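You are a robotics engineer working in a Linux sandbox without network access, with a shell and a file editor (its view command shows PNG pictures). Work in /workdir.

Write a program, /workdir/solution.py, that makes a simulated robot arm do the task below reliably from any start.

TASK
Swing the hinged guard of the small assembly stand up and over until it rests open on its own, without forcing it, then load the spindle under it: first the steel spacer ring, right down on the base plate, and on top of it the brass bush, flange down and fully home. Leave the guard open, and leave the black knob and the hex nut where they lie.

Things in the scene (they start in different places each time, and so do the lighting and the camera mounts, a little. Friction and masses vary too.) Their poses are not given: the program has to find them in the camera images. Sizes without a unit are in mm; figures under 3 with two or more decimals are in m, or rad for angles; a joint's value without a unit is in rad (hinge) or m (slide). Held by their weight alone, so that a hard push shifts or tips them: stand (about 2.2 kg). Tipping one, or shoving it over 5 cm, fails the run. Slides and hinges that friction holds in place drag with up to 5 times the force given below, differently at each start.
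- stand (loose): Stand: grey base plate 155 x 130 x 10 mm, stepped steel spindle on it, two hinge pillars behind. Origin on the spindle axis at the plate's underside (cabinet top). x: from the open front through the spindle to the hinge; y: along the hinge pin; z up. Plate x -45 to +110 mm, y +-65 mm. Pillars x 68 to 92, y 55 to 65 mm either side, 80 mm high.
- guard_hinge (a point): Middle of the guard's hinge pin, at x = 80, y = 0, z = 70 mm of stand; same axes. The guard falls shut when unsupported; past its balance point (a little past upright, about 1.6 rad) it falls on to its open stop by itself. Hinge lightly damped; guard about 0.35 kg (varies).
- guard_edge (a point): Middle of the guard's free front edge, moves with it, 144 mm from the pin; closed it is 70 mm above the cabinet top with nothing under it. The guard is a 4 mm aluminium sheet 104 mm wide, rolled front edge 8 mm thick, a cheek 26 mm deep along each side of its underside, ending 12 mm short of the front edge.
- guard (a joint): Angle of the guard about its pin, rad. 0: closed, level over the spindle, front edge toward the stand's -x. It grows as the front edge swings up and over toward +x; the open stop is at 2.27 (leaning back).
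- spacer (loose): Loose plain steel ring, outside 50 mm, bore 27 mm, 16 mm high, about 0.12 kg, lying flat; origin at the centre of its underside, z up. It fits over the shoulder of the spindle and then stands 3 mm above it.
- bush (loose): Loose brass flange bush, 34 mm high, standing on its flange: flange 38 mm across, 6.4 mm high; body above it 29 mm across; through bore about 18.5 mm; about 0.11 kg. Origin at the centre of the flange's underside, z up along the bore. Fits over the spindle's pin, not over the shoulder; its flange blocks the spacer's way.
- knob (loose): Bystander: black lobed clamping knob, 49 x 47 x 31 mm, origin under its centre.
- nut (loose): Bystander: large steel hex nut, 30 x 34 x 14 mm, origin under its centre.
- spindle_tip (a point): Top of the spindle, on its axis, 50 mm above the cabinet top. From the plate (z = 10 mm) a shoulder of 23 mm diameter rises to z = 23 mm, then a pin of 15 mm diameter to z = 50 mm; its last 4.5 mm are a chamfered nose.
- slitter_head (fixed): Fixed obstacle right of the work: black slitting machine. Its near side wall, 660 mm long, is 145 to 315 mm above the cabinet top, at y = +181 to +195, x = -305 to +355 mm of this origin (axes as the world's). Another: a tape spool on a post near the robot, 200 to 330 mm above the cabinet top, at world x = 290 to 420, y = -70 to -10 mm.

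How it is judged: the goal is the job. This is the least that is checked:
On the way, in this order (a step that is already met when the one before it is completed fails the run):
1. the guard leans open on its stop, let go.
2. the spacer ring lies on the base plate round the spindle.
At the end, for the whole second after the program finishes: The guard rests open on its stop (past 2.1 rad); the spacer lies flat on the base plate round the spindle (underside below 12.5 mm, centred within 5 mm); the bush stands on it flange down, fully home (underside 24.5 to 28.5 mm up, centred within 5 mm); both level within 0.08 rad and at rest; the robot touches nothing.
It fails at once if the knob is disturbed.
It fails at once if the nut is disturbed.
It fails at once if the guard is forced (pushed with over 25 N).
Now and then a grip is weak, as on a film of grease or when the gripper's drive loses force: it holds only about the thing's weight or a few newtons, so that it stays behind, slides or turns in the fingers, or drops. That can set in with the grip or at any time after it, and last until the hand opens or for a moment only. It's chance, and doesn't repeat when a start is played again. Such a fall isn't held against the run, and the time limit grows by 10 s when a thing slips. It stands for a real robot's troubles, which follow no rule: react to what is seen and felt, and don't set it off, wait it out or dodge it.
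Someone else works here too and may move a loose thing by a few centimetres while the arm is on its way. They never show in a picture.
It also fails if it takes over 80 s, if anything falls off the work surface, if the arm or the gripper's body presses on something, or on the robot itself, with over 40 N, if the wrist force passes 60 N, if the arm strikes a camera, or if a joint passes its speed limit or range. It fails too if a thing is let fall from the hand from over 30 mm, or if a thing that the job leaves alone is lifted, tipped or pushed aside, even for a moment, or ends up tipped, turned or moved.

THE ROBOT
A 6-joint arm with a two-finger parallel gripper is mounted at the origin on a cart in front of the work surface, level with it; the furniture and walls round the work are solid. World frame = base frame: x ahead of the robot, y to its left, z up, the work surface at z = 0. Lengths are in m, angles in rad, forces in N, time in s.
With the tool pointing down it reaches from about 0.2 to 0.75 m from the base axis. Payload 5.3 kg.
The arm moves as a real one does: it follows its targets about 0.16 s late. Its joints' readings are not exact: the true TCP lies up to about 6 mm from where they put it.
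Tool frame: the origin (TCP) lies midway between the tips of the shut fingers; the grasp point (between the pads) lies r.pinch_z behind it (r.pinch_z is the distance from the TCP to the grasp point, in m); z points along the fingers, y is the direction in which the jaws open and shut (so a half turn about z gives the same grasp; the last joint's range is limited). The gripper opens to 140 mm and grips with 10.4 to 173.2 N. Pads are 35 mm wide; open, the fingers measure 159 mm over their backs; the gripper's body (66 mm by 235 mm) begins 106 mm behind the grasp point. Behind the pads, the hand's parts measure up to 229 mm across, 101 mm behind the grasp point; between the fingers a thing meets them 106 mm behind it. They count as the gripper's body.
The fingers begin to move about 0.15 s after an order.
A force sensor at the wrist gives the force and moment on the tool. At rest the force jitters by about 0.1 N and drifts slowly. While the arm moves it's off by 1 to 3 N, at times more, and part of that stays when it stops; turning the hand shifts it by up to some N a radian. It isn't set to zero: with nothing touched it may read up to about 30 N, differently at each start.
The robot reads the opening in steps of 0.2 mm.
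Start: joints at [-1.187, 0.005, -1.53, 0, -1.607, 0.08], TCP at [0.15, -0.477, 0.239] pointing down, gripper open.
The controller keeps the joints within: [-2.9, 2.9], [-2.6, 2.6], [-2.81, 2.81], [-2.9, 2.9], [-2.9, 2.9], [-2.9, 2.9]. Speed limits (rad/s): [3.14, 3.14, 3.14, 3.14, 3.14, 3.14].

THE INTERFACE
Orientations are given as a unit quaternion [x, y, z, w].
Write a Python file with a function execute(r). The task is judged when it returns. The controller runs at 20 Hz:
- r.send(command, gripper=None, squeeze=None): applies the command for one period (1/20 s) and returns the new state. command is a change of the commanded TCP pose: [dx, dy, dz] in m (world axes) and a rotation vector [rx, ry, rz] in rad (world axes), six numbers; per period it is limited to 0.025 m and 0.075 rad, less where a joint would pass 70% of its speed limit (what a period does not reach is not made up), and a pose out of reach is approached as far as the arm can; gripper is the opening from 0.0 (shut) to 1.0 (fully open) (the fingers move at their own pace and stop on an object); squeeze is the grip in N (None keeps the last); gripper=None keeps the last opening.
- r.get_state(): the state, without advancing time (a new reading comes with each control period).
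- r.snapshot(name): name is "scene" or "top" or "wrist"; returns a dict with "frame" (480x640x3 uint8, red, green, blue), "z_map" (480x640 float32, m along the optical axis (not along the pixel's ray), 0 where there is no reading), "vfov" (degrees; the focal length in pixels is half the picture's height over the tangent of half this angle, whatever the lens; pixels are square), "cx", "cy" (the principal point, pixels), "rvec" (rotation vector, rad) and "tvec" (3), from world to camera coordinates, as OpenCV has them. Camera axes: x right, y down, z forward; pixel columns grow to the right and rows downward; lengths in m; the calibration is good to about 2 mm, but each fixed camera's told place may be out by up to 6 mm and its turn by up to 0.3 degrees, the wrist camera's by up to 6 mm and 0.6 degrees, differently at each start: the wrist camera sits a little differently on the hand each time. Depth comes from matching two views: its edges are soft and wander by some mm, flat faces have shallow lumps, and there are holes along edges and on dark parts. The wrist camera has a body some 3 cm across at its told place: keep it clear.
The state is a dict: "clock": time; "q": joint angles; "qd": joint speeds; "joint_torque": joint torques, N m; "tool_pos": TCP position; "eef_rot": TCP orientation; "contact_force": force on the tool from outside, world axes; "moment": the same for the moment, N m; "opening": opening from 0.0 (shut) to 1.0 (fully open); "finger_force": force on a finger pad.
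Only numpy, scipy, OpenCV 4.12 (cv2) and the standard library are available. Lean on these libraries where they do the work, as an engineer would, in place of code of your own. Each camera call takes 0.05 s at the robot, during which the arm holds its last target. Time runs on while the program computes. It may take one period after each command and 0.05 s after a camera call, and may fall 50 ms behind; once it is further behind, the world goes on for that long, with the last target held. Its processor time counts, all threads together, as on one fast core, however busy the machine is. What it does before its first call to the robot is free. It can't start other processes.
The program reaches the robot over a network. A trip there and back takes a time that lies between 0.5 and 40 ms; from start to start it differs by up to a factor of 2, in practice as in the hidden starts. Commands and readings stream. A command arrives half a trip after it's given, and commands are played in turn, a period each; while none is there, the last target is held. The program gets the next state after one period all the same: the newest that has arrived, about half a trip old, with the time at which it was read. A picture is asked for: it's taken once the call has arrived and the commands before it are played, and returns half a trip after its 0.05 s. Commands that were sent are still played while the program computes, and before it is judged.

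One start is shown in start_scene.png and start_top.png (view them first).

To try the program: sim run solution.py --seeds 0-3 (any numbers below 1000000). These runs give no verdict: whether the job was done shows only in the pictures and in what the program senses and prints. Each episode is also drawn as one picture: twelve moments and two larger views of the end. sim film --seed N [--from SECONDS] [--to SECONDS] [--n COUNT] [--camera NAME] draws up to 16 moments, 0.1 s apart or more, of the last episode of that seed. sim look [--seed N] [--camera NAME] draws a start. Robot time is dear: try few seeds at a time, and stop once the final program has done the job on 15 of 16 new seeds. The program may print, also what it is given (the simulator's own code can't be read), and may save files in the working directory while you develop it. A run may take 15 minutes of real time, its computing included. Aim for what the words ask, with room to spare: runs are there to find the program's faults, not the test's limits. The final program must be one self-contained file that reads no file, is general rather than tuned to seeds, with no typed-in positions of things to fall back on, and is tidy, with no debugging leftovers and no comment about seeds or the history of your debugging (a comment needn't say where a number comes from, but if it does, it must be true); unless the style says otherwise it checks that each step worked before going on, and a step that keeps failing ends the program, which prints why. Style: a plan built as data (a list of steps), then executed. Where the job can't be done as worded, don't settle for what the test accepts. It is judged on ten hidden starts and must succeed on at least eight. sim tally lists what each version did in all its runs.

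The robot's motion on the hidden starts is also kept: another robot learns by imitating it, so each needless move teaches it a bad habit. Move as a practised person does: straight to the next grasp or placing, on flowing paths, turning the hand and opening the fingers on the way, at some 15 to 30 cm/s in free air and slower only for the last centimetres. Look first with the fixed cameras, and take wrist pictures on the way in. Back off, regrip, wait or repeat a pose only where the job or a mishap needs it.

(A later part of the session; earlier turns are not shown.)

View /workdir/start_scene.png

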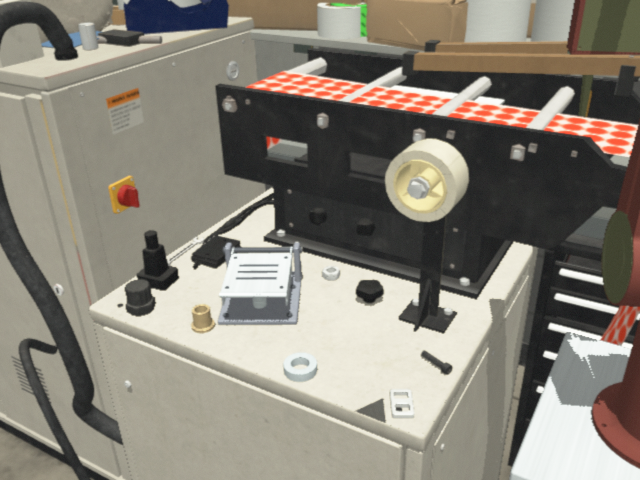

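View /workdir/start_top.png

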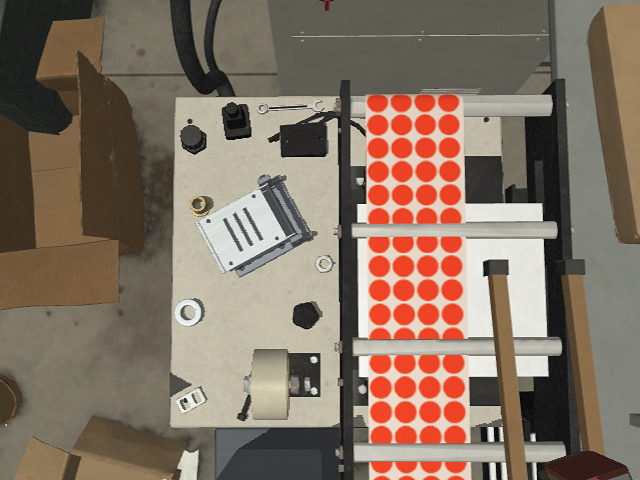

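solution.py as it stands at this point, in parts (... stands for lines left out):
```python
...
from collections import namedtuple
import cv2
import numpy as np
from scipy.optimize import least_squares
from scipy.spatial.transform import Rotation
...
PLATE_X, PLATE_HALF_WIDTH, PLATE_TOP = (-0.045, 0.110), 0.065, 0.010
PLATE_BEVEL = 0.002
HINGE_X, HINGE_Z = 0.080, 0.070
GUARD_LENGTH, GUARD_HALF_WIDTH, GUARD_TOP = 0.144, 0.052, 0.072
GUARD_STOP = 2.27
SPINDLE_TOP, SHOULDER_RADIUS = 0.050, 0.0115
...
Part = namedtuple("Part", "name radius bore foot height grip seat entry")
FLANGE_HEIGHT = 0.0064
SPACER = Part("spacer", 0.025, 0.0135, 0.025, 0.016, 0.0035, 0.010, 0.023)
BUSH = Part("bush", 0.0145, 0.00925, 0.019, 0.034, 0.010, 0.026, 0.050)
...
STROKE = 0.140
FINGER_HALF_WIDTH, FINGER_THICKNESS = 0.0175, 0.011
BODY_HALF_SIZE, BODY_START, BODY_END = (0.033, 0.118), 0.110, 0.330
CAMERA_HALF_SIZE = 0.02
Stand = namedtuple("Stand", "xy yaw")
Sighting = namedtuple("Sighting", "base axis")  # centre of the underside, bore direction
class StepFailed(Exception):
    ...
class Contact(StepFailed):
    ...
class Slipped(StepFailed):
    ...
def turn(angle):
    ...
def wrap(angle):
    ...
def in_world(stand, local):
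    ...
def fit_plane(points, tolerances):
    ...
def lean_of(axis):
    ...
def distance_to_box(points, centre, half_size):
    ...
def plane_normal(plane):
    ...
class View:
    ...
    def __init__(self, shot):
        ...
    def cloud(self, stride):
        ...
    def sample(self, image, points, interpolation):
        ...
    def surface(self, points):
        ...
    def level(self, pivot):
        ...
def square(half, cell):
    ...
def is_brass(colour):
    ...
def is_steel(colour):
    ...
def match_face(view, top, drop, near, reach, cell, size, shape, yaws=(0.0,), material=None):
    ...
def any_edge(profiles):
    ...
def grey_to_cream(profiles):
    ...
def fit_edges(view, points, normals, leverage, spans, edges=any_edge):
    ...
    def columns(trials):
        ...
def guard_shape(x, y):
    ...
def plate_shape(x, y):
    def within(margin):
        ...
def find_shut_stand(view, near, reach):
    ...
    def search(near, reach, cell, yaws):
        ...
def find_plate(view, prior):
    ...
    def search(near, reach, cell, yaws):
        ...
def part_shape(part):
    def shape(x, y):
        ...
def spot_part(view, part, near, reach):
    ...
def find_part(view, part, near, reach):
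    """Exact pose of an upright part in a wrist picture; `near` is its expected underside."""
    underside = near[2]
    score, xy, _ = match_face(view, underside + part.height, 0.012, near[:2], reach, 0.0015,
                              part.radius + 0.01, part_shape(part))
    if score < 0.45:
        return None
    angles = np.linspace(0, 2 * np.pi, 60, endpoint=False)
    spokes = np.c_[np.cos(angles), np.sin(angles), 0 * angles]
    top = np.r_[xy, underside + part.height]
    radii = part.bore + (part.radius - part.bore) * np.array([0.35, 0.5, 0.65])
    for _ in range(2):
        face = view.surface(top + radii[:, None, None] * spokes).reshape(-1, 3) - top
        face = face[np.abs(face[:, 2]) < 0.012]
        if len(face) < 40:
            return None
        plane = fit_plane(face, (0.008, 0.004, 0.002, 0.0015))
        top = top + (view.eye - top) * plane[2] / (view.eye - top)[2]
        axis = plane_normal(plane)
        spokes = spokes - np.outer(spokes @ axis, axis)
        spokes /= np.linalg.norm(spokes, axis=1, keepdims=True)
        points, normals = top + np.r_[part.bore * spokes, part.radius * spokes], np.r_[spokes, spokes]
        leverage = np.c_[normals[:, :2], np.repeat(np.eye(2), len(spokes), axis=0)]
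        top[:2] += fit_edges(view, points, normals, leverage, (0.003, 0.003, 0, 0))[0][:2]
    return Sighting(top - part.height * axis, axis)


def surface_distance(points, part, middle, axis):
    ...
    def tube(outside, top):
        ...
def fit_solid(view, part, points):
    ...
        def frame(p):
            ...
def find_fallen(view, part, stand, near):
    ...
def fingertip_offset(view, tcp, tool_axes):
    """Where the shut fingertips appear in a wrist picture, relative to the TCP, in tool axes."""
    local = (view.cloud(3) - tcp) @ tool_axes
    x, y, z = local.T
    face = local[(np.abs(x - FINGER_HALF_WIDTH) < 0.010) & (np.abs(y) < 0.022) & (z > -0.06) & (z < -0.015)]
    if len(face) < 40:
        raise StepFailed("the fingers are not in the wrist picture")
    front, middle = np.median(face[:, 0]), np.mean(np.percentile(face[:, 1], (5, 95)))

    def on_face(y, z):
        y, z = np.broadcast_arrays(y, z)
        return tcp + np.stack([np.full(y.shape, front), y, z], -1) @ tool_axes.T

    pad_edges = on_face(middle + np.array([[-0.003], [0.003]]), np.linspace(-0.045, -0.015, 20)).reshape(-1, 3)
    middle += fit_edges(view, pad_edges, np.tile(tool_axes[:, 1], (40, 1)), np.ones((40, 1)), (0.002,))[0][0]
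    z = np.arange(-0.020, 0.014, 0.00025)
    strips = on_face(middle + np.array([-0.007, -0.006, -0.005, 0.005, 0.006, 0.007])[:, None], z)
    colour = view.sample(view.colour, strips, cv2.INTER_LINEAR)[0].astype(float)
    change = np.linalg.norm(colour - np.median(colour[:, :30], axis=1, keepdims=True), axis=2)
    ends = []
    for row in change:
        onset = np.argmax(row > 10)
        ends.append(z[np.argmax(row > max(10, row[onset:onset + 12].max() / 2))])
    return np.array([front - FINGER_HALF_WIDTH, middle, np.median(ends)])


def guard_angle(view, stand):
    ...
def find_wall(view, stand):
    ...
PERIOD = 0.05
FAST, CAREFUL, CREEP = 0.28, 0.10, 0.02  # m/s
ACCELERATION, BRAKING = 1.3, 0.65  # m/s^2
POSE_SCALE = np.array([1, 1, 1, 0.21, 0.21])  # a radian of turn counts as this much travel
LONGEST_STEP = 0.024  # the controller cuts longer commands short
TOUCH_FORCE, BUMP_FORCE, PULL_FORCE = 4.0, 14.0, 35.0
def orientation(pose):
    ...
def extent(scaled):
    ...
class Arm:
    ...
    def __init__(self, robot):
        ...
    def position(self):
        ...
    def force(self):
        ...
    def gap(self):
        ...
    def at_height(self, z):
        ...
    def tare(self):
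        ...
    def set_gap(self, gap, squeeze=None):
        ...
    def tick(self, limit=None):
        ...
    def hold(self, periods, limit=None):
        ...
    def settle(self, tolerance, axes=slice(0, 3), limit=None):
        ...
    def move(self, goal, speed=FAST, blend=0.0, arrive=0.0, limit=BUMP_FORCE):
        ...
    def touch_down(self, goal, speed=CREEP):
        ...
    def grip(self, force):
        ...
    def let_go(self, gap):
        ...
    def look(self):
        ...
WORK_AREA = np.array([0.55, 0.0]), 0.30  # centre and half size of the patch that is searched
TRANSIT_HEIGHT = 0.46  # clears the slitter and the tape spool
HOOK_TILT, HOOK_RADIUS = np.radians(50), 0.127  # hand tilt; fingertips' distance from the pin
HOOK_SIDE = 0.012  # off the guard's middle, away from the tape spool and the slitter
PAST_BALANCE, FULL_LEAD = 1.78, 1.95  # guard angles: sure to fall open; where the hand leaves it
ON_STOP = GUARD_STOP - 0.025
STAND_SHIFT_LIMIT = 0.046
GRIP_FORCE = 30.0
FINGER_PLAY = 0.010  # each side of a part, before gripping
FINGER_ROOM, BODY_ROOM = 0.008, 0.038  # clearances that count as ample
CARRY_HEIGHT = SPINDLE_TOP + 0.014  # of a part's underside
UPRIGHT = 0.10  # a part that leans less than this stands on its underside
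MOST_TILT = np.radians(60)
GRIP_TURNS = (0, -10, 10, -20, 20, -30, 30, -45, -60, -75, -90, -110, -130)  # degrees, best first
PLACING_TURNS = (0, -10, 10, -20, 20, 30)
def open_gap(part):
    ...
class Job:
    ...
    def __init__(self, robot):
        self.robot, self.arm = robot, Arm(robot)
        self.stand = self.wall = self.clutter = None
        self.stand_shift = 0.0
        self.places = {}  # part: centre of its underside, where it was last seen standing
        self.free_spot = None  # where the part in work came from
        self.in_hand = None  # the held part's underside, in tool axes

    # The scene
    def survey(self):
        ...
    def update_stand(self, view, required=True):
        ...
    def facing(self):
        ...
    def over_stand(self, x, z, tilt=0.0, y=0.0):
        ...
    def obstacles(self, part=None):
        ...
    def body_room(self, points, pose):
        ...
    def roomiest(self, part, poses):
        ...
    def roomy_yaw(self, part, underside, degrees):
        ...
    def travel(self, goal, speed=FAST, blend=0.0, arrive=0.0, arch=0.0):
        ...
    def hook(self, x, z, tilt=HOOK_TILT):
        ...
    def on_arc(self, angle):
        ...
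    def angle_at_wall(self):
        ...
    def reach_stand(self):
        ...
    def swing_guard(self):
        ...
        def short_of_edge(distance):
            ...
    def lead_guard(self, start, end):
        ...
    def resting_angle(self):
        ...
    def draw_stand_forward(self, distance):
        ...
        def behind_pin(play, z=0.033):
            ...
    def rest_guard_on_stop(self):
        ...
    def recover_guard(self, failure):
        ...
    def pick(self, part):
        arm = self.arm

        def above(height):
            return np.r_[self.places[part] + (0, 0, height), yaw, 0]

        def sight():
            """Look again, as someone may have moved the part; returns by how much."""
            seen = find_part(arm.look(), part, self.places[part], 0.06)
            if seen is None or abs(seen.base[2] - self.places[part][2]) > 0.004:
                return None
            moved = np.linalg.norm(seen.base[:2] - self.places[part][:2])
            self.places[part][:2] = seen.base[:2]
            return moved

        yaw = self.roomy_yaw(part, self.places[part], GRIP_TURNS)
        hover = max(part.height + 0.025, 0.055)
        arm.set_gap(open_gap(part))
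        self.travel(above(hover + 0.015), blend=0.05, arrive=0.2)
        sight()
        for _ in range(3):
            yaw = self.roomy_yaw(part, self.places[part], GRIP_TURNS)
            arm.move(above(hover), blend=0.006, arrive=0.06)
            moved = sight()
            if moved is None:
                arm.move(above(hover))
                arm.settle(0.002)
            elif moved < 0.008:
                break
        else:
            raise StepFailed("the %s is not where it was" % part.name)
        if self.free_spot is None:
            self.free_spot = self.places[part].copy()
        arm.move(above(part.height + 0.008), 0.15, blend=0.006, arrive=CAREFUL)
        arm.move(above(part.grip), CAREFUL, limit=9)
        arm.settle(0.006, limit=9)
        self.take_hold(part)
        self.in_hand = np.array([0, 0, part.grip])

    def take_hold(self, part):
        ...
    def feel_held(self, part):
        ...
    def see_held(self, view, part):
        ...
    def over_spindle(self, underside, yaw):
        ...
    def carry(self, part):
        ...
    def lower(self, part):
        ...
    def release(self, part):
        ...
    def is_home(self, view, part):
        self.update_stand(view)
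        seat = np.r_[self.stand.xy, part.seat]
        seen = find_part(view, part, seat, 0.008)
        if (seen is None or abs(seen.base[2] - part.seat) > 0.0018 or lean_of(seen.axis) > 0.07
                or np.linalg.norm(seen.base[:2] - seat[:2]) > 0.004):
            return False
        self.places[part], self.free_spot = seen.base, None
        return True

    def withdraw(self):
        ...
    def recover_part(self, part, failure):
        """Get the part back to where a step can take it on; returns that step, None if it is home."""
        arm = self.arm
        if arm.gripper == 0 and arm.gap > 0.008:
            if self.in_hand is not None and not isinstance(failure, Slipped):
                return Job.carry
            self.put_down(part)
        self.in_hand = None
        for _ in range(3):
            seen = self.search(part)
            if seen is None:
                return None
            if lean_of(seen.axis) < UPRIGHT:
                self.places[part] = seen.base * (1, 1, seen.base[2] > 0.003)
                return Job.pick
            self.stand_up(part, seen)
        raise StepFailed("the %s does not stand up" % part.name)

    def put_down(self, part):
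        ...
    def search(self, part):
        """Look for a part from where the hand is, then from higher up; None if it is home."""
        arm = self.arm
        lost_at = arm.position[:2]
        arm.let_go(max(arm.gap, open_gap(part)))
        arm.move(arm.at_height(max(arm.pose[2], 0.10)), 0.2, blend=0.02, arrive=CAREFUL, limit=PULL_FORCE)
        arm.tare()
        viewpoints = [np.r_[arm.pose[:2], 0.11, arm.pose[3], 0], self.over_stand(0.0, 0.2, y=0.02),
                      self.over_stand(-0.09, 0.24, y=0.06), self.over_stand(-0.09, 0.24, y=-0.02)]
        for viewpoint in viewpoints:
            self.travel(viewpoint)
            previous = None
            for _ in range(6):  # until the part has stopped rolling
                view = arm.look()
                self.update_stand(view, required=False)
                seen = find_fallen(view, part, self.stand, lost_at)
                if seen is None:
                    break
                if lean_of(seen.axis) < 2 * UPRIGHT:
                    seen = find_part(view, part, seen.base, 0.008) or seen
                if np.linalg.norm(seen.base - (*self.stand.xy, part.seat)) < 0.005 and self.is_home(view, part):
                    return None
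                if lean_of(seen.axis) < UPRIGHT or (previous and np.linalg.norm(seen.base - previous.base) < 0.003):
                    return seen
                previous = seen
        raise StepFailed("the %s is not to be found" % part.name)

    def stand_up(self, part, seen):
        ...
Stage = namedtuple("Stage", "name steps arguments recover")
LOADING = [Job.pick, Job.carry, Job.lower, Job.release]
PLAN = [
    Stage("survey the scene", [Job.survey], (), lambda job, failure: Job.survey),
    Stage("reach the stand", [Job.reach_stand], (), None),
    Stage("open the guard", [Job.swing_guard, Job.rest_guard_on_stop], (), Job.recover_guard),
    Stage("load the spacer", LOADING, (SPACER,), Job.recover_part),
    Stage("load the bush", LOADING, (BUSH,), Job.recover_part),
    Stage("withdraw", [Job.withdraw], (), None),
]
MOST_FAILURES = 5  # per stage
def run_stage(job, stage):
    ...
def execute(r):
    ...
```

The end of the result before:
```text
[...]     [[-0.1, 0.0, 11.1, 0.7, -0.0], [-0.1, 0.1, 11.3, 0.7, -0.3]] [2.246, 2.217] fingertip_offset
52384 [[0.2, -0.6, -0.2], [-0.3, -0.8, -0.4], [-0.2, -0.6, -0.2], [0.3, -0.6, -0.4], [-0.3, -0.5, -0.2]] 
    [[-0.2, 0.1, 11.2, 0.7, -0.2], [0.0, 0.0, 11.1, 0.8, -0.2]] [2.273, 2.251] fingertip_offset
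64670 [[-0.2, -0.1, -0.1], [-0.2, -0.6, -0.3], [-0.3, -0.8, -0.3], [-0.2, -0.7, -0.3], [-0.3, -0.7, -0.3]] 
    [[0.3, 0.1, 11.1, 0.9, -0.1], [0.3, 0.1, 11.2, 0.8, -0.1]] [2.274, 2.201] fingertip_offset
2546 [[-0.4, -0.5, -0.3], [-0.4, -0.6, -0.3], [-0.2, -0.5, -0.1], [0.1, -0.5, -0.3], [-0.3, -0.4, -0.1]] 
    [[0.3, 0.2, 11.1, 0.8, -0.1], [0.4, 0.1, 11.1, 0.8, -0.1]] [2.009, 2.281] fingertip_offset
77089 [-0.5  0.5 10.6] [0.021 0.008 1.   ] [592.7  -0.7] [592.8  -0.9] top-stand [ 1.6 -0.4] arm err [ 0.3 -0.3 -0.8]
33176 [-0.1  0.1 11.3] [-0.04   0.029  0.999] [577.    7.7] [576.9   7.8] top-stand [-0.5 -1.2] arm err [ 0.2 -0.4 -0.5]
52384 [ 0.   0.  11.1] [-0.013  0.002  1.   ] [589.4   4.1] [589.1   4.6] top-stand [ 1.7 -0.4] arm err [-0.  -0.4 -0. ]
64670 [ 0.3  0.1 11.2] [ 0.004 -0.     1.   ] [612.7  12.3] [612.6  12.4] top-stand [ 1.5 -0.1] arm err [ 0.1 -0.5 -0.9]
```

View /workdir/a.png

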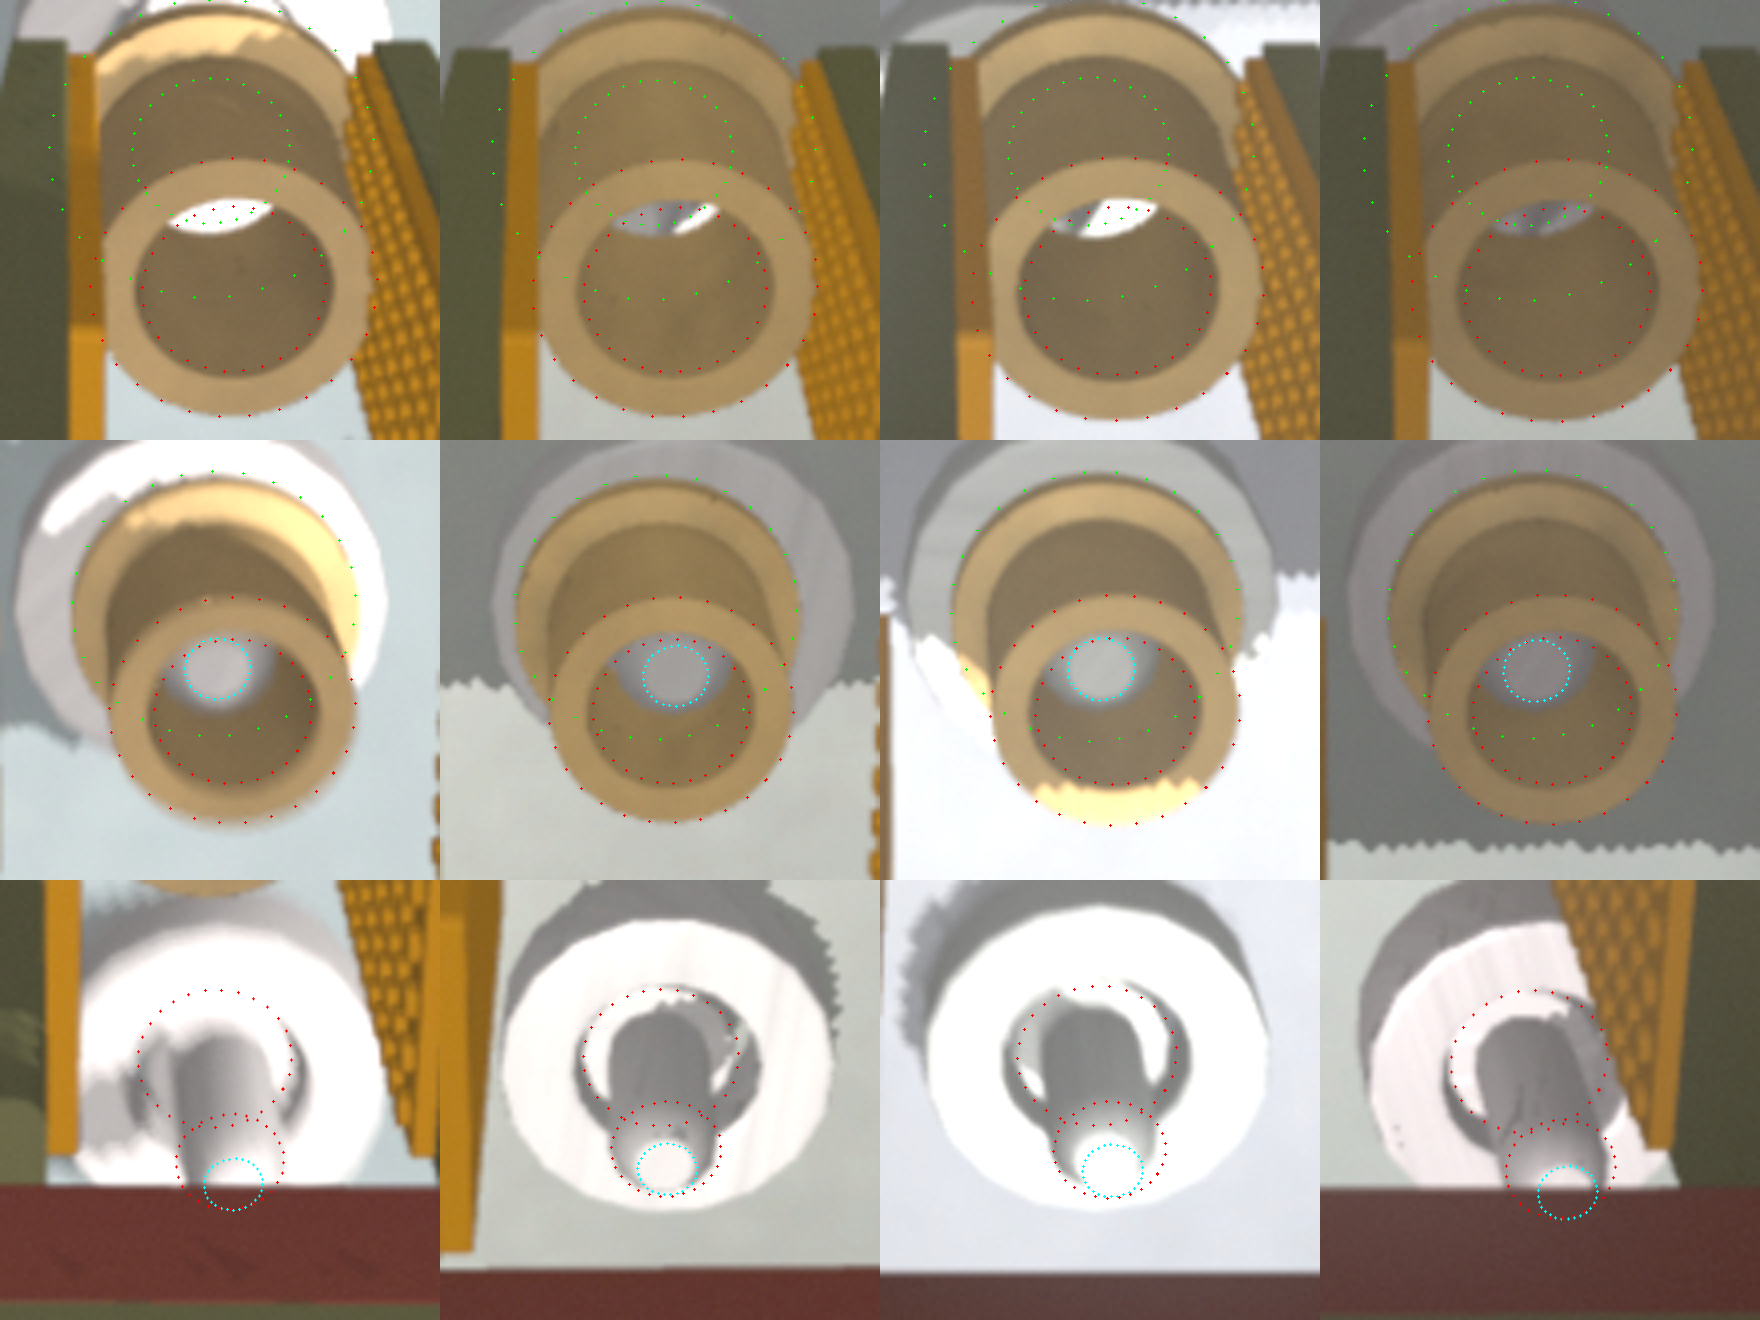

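```bash
cd /workdir; cat > t11.py <<'E'
import solution as S,rv,glob,pickle
from solution import *
o={}
for f in glob.glob('d/r_*.pk'):
    V=rv.views(f,S);rel=0
    for v in V[3:]:
        t=v.tag.split()[1];g=v.state['opening']*.14
        if t in('carry','load'):
            p=BUSH if g<.04 else SPACER;s=find_part(v,p,v.tcp+v.tool_axes@(0,0,p.grip),.008)
            o.setdefault(p.name+' held',[]).append((lean_of(s.axis),s.base[2]-v.tcp[2]+p.grip) if s else (9,9))
        if t=='release':
            p=(SPACER,BUSH)[rel];rel+=1;s=find_part(v,p,np.r_[v.tcp[:2],p.seat],.012)
            o.setdefault(p.name+' home',[]).append((lean_of(s.axis),s.base[2]-p.seat) if s else (9,9))
for k,x in o.items():x=np.array(x);print(k,len(x),np.percentile(x[:,0],[50,90,100]).round(3),(np.percentile(x[:,1],[0,50,100])*1e3).round(1))
E
python3 t11.py; cp solution.py s0.py; python3 - <<'E'
exec(open('ed.py').read())
rep("np.array([0.35, 0.5, 0.65])","np.linspace(0.1, 0.9, 9)")
rep('''        face = view.surface(top + radii[:, None, None] * spokes).reshape(-1, 3) - top
        face = face[np.abs(face[:, 2]) < 0.012]
''','''        face = view.surface(top + radii[:, None, None] * spokes) - top
        heights = np.where(np.abs(face[..., 2]) < 0.012, face[..., 2], -1)
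        face = face[heights.argsort(0)[-4:], np.arange(len(spokes))].reshape(-1, 3)  # not the soft edges
        face = face[np.abs(face[:, 2]) < 0.012]
''')
save()
E
python3 t11.py
```

```text
spacer held 28 [0.008 0.012 0.014] [-1.2 -0.8 -0.6]
spacer home 14 [0.005 0.008 0.01 ] [-0.2 -0.   0.1]
bush held 30 [0.012 0.018 0.049] [-1.4 -0.9 -0.5]
bush home 14 [0.012 0.022 0.023] [-0.6 -0.3  0.1]
spacer held 28 [0.005 0.01  0.012] [-0.9 -0.5 -0.1]
spacer home 14 [0.003 0.008 0.008] [0.2 0.4 0.5]
bush held 30 [0.009 0.019 0.024] [-1.2 -0.6 -0.2]
bush home 14 [0.01  0.013 0.013] [-0.4 -0.   0.3]
```

```bash
cd /workdir; python3 - <<'E'
exec(open('ed.py').read())
rep('''            if self.in_hand is not None and not isinstance(failure, Slipped):
                return Job.carry
            self.put_down(part)
        self.in_hand = None
''','''            if self.in_hand is not None and not isinstance(failure, Slipped) and not self.grip_retried:
                self.grip_retried = True
                return Job.carry
            self.put_down(part)
''')
rep('''        self.in_hand = np.array([0, 0, part.grip])
''','''        self.in_hand, self.grip_retried = np.array([0, 0, part.grip]), False
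''')
rep('''in tool axes

    # The scene''','''in tool axes
        self.grip_retried = False  # whether loading was already repeated with the present grip

    # The scene''')
rep('''        lost_at = arm.position[:2]
''','''        lost_at, self.in_hand = arm.position[:2], None
''')
rep("if (seen is None or abs(seen.base[2] - part.seat) > 0.0018 or lean_of(seen.axis) > 0.07","if (seen is None or abs(seen.base[2] - part.seat) > 0.0016 or lean_of(seen.axis) > 0.06")
save()
E
cat > drop.py <<'E'
M={'n':0,'done':set(),'rng':None}
def meddle(r,J,g):
    if not J:return g
    j=J[0]
    if M['rng'] is None:M['rng']=np.random.default_rng(int(abs(r.get_state()['contact_force'][1])*10));M['d']=M['rng'].uniform(*DROP,2)
    if M['n']>0:M['n']-=1;return M['g']
    if j.in_hand is not None and j.arm.watch:
        k=int(j.arm.gap<.04)
        if k in WHICH and k not in M['done'] and np.linalg.norm(j.arm.position[:2]-j.stand.xy)<M['d'][k]:
            M['done'].add(k);M['n']=1;M['g']=(j.arm.gap+(.012 if k else .004))/.14;print('  DROP',k,M['d'][k],r.get_state()['clock']);return M['g']
    return g
DROP=(.04,.12);WHICH=(0,1)
E
cat solution.py dev.py drop.py > ex.py; sim run ex.py --seeds 13,15-19
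```

```text
seed 13: stopped at 43.17 s: the program stopped with an error, or used up its computing time (43.17 s, 1.2 s of it while the program computed)
  peaks (forces smoothed over 0.04 s; joint_speed as a share of its limit): {'wrist_N': 30.02, 'joint_speed': 0.47}; upsets: ['stand was moved 32 mm at 4.1 s']
  printed:
    Traceback (most recent call last):
      File "/workdir/ex.py", line 1150, in execute
        st=J[0].arm;pickle.dump((log,pics),open(fn,'wb'));pickle.dump((st.mount,st.mount_error),open(fn+'m','wb'));print('saved',fn,'t=%.1f'%r.get_state()['clock'])
                    ~~~~~~~~~~~^^^^^^^^^^^^^^^^^^^^^^^^^^
    OSError: [Errno 27] File too large
      7.93 #5 guard_angle 1.707
      8.28 #6 guard_angle 1.7038
    The slitter stops the guard at 1.70 rad: sliding the stand forward.
      11.75 #9 guard_angle 1.7033
      12.10 #10 guard_angle 1.7078
      13.41 #11 guard_angle 2.1484
      13.76 #12 guard_angle 2.1446
    The stand may be slid no further: the guard leans on the slitter, at 2.14 rad.
      DROP 0 0.07974894647314343 17.0167
    load the spacer: the grip on the spacer is weak.
      21.52 #16 fit_solid [0.2921, [[0.5203, 0.1138, 0.0039], [0.138, 0.1696, 0.9758]]]
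      21.52 #16 find_fallen [[0.5203, 0.1138, 0.0039], [0.138, 0.1696, 0.9758]]
      21.73 #17 fit_solid [0.2554, [[0.5214, 0.1141, 0.0003], [0.0337, 0.0101, 0.9994]]]
      21.73 #17 find_fallen [[0.5214, 0.1141, 0.0003], [0.0337, 0.0101, 0.9994]]
      DROP 1 0.07921590077232635 29.5583
    load the bush: the grip on the bush is weak.
      33.49 #26 fit_solid [0.2922, [[0.6441, 0.1019, 0.0182], [-0.9646, -0.1989, 0.1729]]]
      33.49 #26 find_fallen [[0.6441, 0.1019, 0.0182], [-0.9646, -0.1989, 0.1729]]
      33.72 #27 fit_solid [0.3674, [[0.6434, 0.1034, 0.0178], [-0.9614, -0.2135, 0.1736]]]
      33.72 #27 find_fallen [[0.6434, 0.1034, 0.0178], [-0.9614, -0.2135, 0.1736]]
    load the bush: the fingers closed to 35 mm on the bush.
    load the bush: the hand met something with 17 N.
      40.58 #28 fit_solid [0.3534, [[0.6789, 0.1208, 0.0107], [0.3508, -0.8018, 0.4838]]]
      40.58 #28 find_fallen [[0.6789, 0.1208, 0.0107], [0.3508, -0.8018, 0.4838]]
      40.80 #29 fit_solid [0.2784, [[0.6773, 0.1245, 0.0186], [0.3983, -0.9023, 0.1651]]]
      40.80 #29 find_fallen [[0.6773, 0.1245, 0.0186], [0.3983, -0.9023, 0.1651]]
      41.02 #30 fit_solid [0.3411, [[0.6772, 0.124, 0.0191], [0.4195, -0.8968, 0.1409]]]
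      41.02 #30 find_fallen [[0.6772, 0.124, 0.0191], [0.4195, -0.8968, 0.1409]]
    load the bush: the fingers closed to 35 mm on the bush.
    load the bush: the hand met something with 29 N.
    Stopped: could not load the bush.
    final [[0.5712, 0.0029], -0.9635] [[-0.0009, -0.0019, 0.0102], [0.1182, 0.0955, 0.0]]
    clear spool,wall [0.008 0.022]
seed 15: stopped at 50.97 s: the program stopped with an error, or used up its computing time (50.97 s, 1.16 s of it while the program computed)
  peaks (forces smoothed over 0.04 s; joint_speed as a share of its limit): {'wrist_N': 20.01, 'joint_speed': 0.54}
  printed:
    Traceback (most recent call last):
      File "/workdir/ex.py", line 1150, in execute
        st=J[0].arm;pickle.dump((log,pics),open(fn,'wb'));pickle.dump((st.mount,st.mount_error),open(fn+'m','wb'));print('saved',fn,'t=%.1f'%r.get_state()['clock'])
                    ~~~~~~~~~~~^^^^^^^^^^^^^^^^^^^^^^^^^^
    OSError: [Errno 27] File too large
      8.18 #5 guard_angle 2.2718
      DROP 0 0.062406077010412744 11.2833
    load the spacer: the grip on the spacer is weak.
      15.57 #9 fit_solid [0.4728, [[0.5629, 0.0287, 0.033], [-0.5914, -0.7945, 0.1376]]]
      15.71 #9 fit_solid [0.5754, [[0.31, 0.119, -0.0085], [0.0027, 0.0009, 1.0]]]
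      15.83 #9 fit_solid [0.5735, [[0.2967, 0.0174, -0.0071], [-0.1084, -0.5215, 0.8463]]]
      15.83 #9 find_fallen None
      17.04 #10 fit_solid [0.3077, [[0.555, 0.0433, 0.0336], [0.4284, -0.9035, 0.0099]]]
      17.04 #10 find_fallen [[0.555, 0.0433, 0.0336], [0.4284, -0.9035, 0.0099]]
      17.23 #11 fit_solid [0.24, [[0.5623, 0.0299, 0.0337], [-0.4651, 0.885, 0.0222]]]
      17.23 #11 find_fallen [[0.5623, 0.0299, 0.0337], [-0.4651, 0.885, 0.0222]]
      17.42 #12 fit_solid [0.231, [[0.5544, 0.0438, 0.0342], [0.4837, -0.8753, 0.0002]]]
      17.42 #12 find_fallen [[0.5544, 0.0438, 0.0342], [0.4837, -0.8753, 0.0002]]
      17.60 #13 fit_solid [0.2756, [[0.5549, 0.0435, 0.034], [0.4673, -0.884, 0.0168]]]
      17.60 #13 find_fallen [[0.5549, 0.0435, 0.034], [0.4673, -0.884, 0.0168]]
      24.55 #14 fit_solid [0.1598, [[0.4504, 0.1082, -0.0001], [-0.011, -0.0043, 0.9999]]]
      24.55 #14 find_fallen [[0.4504, 0.1082, -0.0001], [-0.011, -0.0043, 0.9999]]
    load the spacer: the hand met something with 16 N.
      DROP 1 0.07689173678423536 34.075
    load the bush: the grip on the bush is weak.
      37.88 #25 find_fallen None
      38.83 #26 find_fallen None
      39.63 #27 find_fallen None
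      40.33 #28 find_fallen None
    load the bush: the bush is not to be found.
      41.39 #29 find_fallen None
      42.34 #30 find_fallen None
      43.14 #31 find_fallen None
      43.85 #32 find_fallen None
    load the bush: the bush is not to be found.
      44.90 #33 find_fallen None
      45.85 #34 find_fallen None
      46.66 #35 find_fallen None
      47.36 #36 find_fallen None
    load the bush: the bush is not to be found.
      48.41 #37 find_fallen None
      49.37 #38 find_fallen None
      50.17 #39 find_fallen None
      50.87 #40 find_fallen None
    load the bush: the bush is not to be found.
    Stopped: could not load the bush.
    final [[0.5717, 0.0101], -0.9101] [[0.0019, -0.0023, 0.0104], [0.1193, 0.1024, 0.0]]
    clear spool,wall [0.    0.044]
seed 16: ran (43.44 s, 1.43 s of it while the program computed)
  peaks (forces smoothed over 0.04 s; joint_speed as a share of its limit): {'wrist_N': 20.97, 'joint_speed': 0.39}; upsets: ['stand was moved 20 mm at 4.1 s']
  printed:
      8.22 #5 guard_angle 2.2721
      DROP 0 0.09541946943721219 11.0667
    load the spacer: the grip on the spacer is weak.
      15.32 #9 fit_solid [0.2376, [[0.5819, 0.0605, 0.0084], [-0.1204, 0.2742, 0.9541]]]
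      15.32 #9 find_fallen [[0.5819, 0.0605, 0.0084], [-0.1204, 0.2742, 0.9541]]
      15.51 #10 fit_solid [0.6937, [[0.5843, 0.0834, 0.0061], [-0.3203, -0.947, 0.0254]]]
      15.65 #10 fit_solid [0.5831, [[0.3125, 0.1166, -0.0085], [-0.0078, -0.0106, 0.9999]]]
      15.78 #10 fit_solid [0.5307, [[0.2983, 0.0245, -0.0087], [0.2333, 0.4392, 0.8676]]]
      15.78 #10 find_fallen None
      16.98 #11 fit_solid [0.1842, [[0.5816, 0.0627, 0.0063], [-0.1805, 0.2027, 0.9625]]]
      16.98 #11 find_fallen [[0.5816, 0.0627, 0.0063], [-0.1805, 0.2027, 0.9625]]
      17.18 #12 fit_solid [0.1887, [[0.5818, 0.0628, 0.0063], [-0.1823, 0.2012, 0.9624]]]
      17.18 #12 find_fallen [[0.5818, 0.0628, 0.0063], [-0.1823, 0.2012, 0.9624]]
      23.93 #13 fit_solid [0.1603, [[0.4802, 0.0962, -0.0001], [-0.0006, -0.0083, 1.0]]]
      23.93 #13 find_fallen [[0.4802, 0.0962, -0.0001], [-0.0006, -0.0083, 1.0]]
      DROP 1 0.1052653689068846 31.5417
    load the bush: the grip on the bush is weak.
      35.24 #22 fit_solid [0.1613, [[0.6338, 0.0455, 0.0096], [0.0057, 0.0041, 1.0]]]
      35.24 #22 find_fallen [[0.6338, 0.0455, 0.0096], [0.0057, 0.0041, 1.0]]
      41.91 #28 guard_angle 2.2339
    Done: the guard is open, the spacer and the bush are home.
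    final [[0.6062, 0.0079], -0.8515] [[0.0004, -0.0009, 0.0104], [0.0003, -0.0001, 0.0261]]
    clear spool,wall [0.001 0.051]
    saved d/r_57975.pk t=42.1
seed 17: stopped at 43.73 s: the program stopped with an error, or used up its computing time (43.73 s, 1.36 s of it while the program computed)
  peaks (forces smoothed over 0.04 s; joint_speed as a share of its limit): {'wrist_N': 12.67, 'joint_speed': 0.5}
  printed:
    Traceback (most recent call last):
      File "/workdir/ex.py", line 1150, in execute
        st=J[0].arm;pickle.dump((log,pics),open(fn,'wb'));pickle.dump((st.mount,st.mount_error),open(fn+'m','wb'));print('saved',fn,'t=%.1f'%r.get_state()['clock'])
                    ~~~~~~~~~~~^^^^^^^^^^^^^^^^^^^^^^^^^^
    OSError: [Errno 27] File too large
      8.08 #5 guard_angle 2.0772
      8.43 #6 guard_angle 2.0755
    The slitter stops the guard at 2.08 rad: sliding the stand forward.
      11.39 #9 guard_angle 2.2672
      DROP 0 0.10760598342383212 13.95
    load the spacer: the grip on the spacer is weak.
      17.99 #13 fit_solid [0.1518, [[0.6077, 0.0453, 0.0098], [-0.0045, 0.0018, 1.0]]]
      17.99 #13 find_fallen [[0.6077, 0.0453, 0.0098], [-0.0045, 0.0018, 1.0]]
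      DROP 1 0.052877847293528554 26.175
    load the bush: the grip on the bush is weak.
      30.24 #22 fit_solid [0.1615, [[0.534, 0.1338, 0.0182], [0.4017, -0.9035, -0.1494]]]
      30.24 #22 find_fallen [[0.534, 0.1338, 0.0182], [0.4017, -0.9035, -0.1494]]
      30.47 #23 fit_solid [0.3677, [[0.5306, 0.1346, 0.0189], [0.5675, -0.8041, -0.1771]]]
      30.47 #23 find_fallen [[0.5306, 0.1346, 0.0189], [0.5675, -0.8041, -0.1771]]
      30.70 #24 fit_solid [0.1666, [[0.534, 0.1338, 0.0179], [0.4037, -0.9047, -0.1358]]]
      30.70 #24 find_fallen [[0.534, 0.1338, 0.0179], [0.4037, -0.9047, -0.1358]]
      30.92 #25 fit_solid [0.3683, [[0.5473, 0.1057, 0.011], [-0.4255, 0.8473, 0.3179]]]
      30.92 #25 find_fallen [[0.5473, 0.1057, 0.011], [-0.4255, 0.8473, 0.3179]]
      31.13 #26 fit_solid [0.1699, [[0.534, 0.1336, 0.018], [0.4137, -0.8983, -0.1481]]]
      31.13 #26 find_fallen [[0.534, 0.1336, 0.018], [0.4137, -0.8983, -0.1481]]
      31.35 #27 fit_solid [0.1705, [[0.5341, 0.1338, 0.0181], [0.401, -0.9035, -0.151]]]
      31.35 #27 find_fallen [[0.5341, 0.1338, 0.0181], [0.401, -0.9035, -0.151]]
      38.12 #28 fit_solid [0.1356, [[0.467, 0.1127, -0.0005], [0.0012, -0.0027, 1.0]]]
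      38.12 #28 find_fallen [[0.467, 0.1127, -0.0005], [0.0012, -0.0027, 1.0]]
      43.73 #34 guard_angle 2.2156
    Done: the guard is open, the spacer and the bush are home.
    final [[0.5782, 0.0155], -1.0191] [[0.0001, -0.0004, 0.0104], [0.0008, -0.0004, 0.026]]
    clear spool,wall [0.024 0.056]
seed 18: ran (41.78 s, 0.82 s of it while the program computed)
  peaks (forces smoothed over 0.04 s; joint_speed as a share of its limit): {'wrist_N': 8.52, 'joint_speed': 0.53}; upsets: ['stand was moved 35 mm at 4.3 s']
  printed:
      8.28 #5 guard_angle 2.2742
      DROP 0 0.1188392301081804 10.8333
    load the spacer: the grip on the spacer is weak.
      12.18 #8 fit_solid [0.165, [[0.6885, 0.1231, 0.0], [-0.0093, -0.0127, 0.9999]]]
      12.18 #8 find_fallen [[0.6885, 0.1231, 0.0], [-0.0093, -0.0127, 0.9999]]
      DROP 1 0.0834542515617855 20.0667
    load the bush: the grip on the bush is weak.
      24.03 #17 fit_solid [0.1432, [[0.5099, 0.1544, 0.0184], [0.1544, -0.9802, -0.1237]]]
      24.03 #17 find_fallen [[0.5099, 0.1544, 0.0184], [0.1544, -0.9802, -0.1237]]
      24.26 #18 fit_solid [0.1422, [[0.5102, 0.1543, 0.0185], [0.1355, -0.9813, -0.137]]]
      24.26 #18 find_fallen [[0.5102, 0.1543, 0.0185], [0.1355, -0.9813, -0.137]]
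      33.06 #19 fit_solid [0.1708, [[0.4639, 0.1059, -0.0004], [0.0086, 0.0055, 0.9999]]]
      33.06 #19 find_fallen [[0.4639, 0.1059, -0.0004], [0.0086, 0.0055, 0.9999]]
      40.33 #25 guard_angle 2.2532
    Done: the guard is open, the spacer and the bush are home.
    final [[0.6038, 0.039], -0.9327] [[0.0004, -0.0006, 0.0104], [0.0012, -0.001, 0.0259]]
    clear spool,wall [0.007 0.088]
    saved d/r_56507.pk t=40.5
seed 19: ran (44.71 s, 1.39 s of it while the program computed)
  peaks (forces smoothed over 0.04 s; joint_speed as a share of its limit): {'wrist_N': 20.67, 'joint_speed': 0.56}
  printed:
      8.12 #5 guard_angle 2.1994
      8.47 #6 guard_angle 2.1944
    The slitter stops the guard at 2.19 rad: sliding the stand forward.
      11.03 #9 guard_angle 2.2661
      DROP 0 0.11859262843706683 13.7333
    load the spacer: the grip on the spacer is weak.
      17.88 #13 fit_solid [0.3833, [[0.5421, 0.07, 0.0049], [0.2785, 0.2498, 0.9274]]]
      17.88 #13 find_fallen [[0.5421, 0.07, 0.0049], [0.2785, 0.2498, 0.9274]]
      18.07 #14 fit_solid [0.485, [[0.5416, 0.0685, 0.0036], [0.374, 0.2964, 0.8788]]]
      18.23 #14 fit_solid [0.5511, [[0.3109, 0.1189, -0.0086], [0.0052, 0.0095, 0.9999]]]
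      18.36 #14 fit_solid [0.5636, [[0.2964, 0.0186, -0.007], [-0.1236, -0.4612, 0.8786]]]
      18.36 #14 find_fallen None
      19.50 #15 fit_solid [0.181, [[0.5452, 0.0719, 0.0059], [-0.1648, 0.1909, 0.9677]]]
      19.50 #15 find_fallen [[0.5452, 0.0719, 0.0059], [-0.1648, 0.1909, 0.9677]]
      19.70 #16 fit_solid [0.195, [[0.5454, 0.0718, 0.0059], [-0.1623, 0.1929, 0.9677]]]
      19.70 #16 find_fallen [[0.5454, 0.0718, 0.0059], [-0.1623, 0.1929, 0.9677]]
      30.55 #17 fit_solid [0.1504, [[0.461, 0.1095, -0.0], [-0.0005, 0.0014, 1.0]]]
      30.55 #17 find_fallen [[0.461, 0.1095, -0.0], [-0.0005, 0.0014, 1.0]]
      DROP 1 0.043232012231492575 38.8667
    load the bush: the grip on the bush is weak.
      42.93 #27 fit_solid [0.297, [[0.5645, 0.012, 0.0294], [0.1134, -0.061, 0.9917]]]
      42.93 #27 find_fallen [[0.5645, 0.012, 0.0294], [0.1134, -0.061, 0.9917]]
      43.23 #28 guard_angle 2.2744
    Done: the guard is open, the spacer and the bush are home.
    final [[0.5657, 0.0118], -0.8725] [[0.0018, -0.003, 0.0103], [0.0007, -0.0006, 0.0258]]
    clear spool,wall [0.007 0.052]
    saved d/r_42266.pk t=43.4
seed 13 drawn, picture: /workdir/pics/film_35_13.png
seed 15 drawn, picture: /workdir/pics/film_35_15.png
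seed 16 drawn, picture: /workdir/pics/film_35_16.png
seed 17 drawn, picture: /workdir/pics/film_35_17.png
seed 18 drawn, picture: /workdir/pics/film_35_18.png
seed 19 drawn, picture: /workdir/pics/film_35_19.png
6 run
```

```bash
cd /workdir; sim film --seed 15 --from 33.9 --to 37.5 --n 12 --camera top; cat > t12.py <<'E'
from solution import *
import pickle,sys
exec(open('clr.py').read())
for f in sys.argv[1:]:
    log,pics=pickle.load(open(f,'rb'));print(f)
    for p,s,n in log[30::3]:
        c=true_clear(s['tool_pos'],s['eef_rot'])[0]
        if c<.015:print('  %.1f'%s['clock'],n,p.round(3),round(c,3))
E
python3 t12.py d/r_57975.pk d/r_56507.pk d/r_42266.pk; ls pics | tail -12
```

View /workdir/pics/film_35_15.png

```text
picture: /workdir/pics/part_2_15.png
d/r_57975.pk
  20.7 stand_up [ 0.486  0.095  0.069  2.289 -0.005] 0.007
  20.8 stand_up [ 0.484  0.096  0.054  2.288 -0.01 ] 0.003
  21.0 stand_up [ 0.482  0.097  0.039  2.288 -0.016] 0.002
  21.1 stand_up [ 0.48   0.097  0.024  2.288 -0.021] 0.001
  21.3 stand_up [ 0.478  0.098  0.013  2.287 -0.025] 0.001
  21.4 stand_up [ 0.478  0.098  0.01   2.287 -0.025] 0.002
  21.6 stand_up [ 0.478  0.098  0.007  2.287 -0.025] 0.002
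  21.7 stand_up [ 0.478  0.098  0.004  2.287 -0.025] 0.001
  21.9 stand_up [ 4.780e-01  9.800e-02  1.000e-03  2.287e+00 -2.500e-02] 0.001
  22.0 let_go [ 0.478  0.098  0.004  2.287 -0.025] 0.001
  22.2 stand_up [ 0.478  0.098  0.004  2.287 -0.025] 0.001
  22.3 stand_up [ 0.478  0.098  0.004  2.287 -0.025] 0.001
  22.5 search [ 0.478  0.098  0.013  2.287 -0.025] 0.001
  22.6 search [ 0.478  0.098  0.043  2.287 -0.025] 0.001
  22.8 search [ 0.478  0.098  0.071  2.287 -0.025] 0.002
  22.9 travel [ 0.478  0.101  0.087  2.287 -0.024] 0.002
  23.1 travel [ 0.478  0.128  0.092  2.287 -0.019] 0.007
  24.0 travel [0.478 0.106 0.106 2.241 0.   ] 0.006
d/r_56507.pk
  33.2 travel [ 0.473  0.1    0.109 -0.886  0.006] 0.011
  33.3 travel [ 0.473  0.111  0.107 -0.712  0.004] 0.008
  33.5 travel [ 0.472  0.122  0.104 -0.513  0.001] 0.008
d/r_42266.pk
  9.1 draw_stand_forward [ 0.595 -0.024  0.072  2.251  0.419] 0.013
  9.2 draw_stand_forward [ 0.596 -0.026  0.058  2.254  0.408] 0.011
  9.4 draw_stand_forward [ 0.596 -0.027  0.043  2.256  0.403] 0.011
  9.5 draw_stand_forward [ 0.595 -0.026  0.035  2.257  0.401] 0.009
  9.7 draw_stand_forward [ 0.592 -0.023  0.034  2.257  0.4  ] 0.008
  9.8 draw_stand_forward [ 0.589 -0.018  0.033  2.257  0.4  ] 0.007
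  10.0 draw_stand_forward [ 0.586 -0.013  0.033  2.257  0.4  ] 0.008
  10.1 settle [ 0.584 -0.011  0.033  2.257  0.4  ] 0.009
  10.3 draw_stand_forward [ 0.589 -0.017  0.04   2.257  0.4  ] 0.009
  10.4 draw_stand_forward [ 0.59  -0.018  0.063  2.257  0.4  ] 0.008
  10.6 resting_angle [ 0.589 -0.012  0.092  2.259  0.443] 0.009
  10.8 resting_angle [ 0.587 -0.004  0.121  2.263  0.525] 0.012
  25.1 stand_up [ 0.525  0.081  0.091 -0.126 -0.19 ] 0.009
film_35_13.png
film_35_15.png
film_35_16.png
film_35_17.png
film_35_18.png
film_35_19.png
film_9_3.png
look_1.png
look_2.png
part_0_7.png
part_1_5.png
part_2_15.png
```

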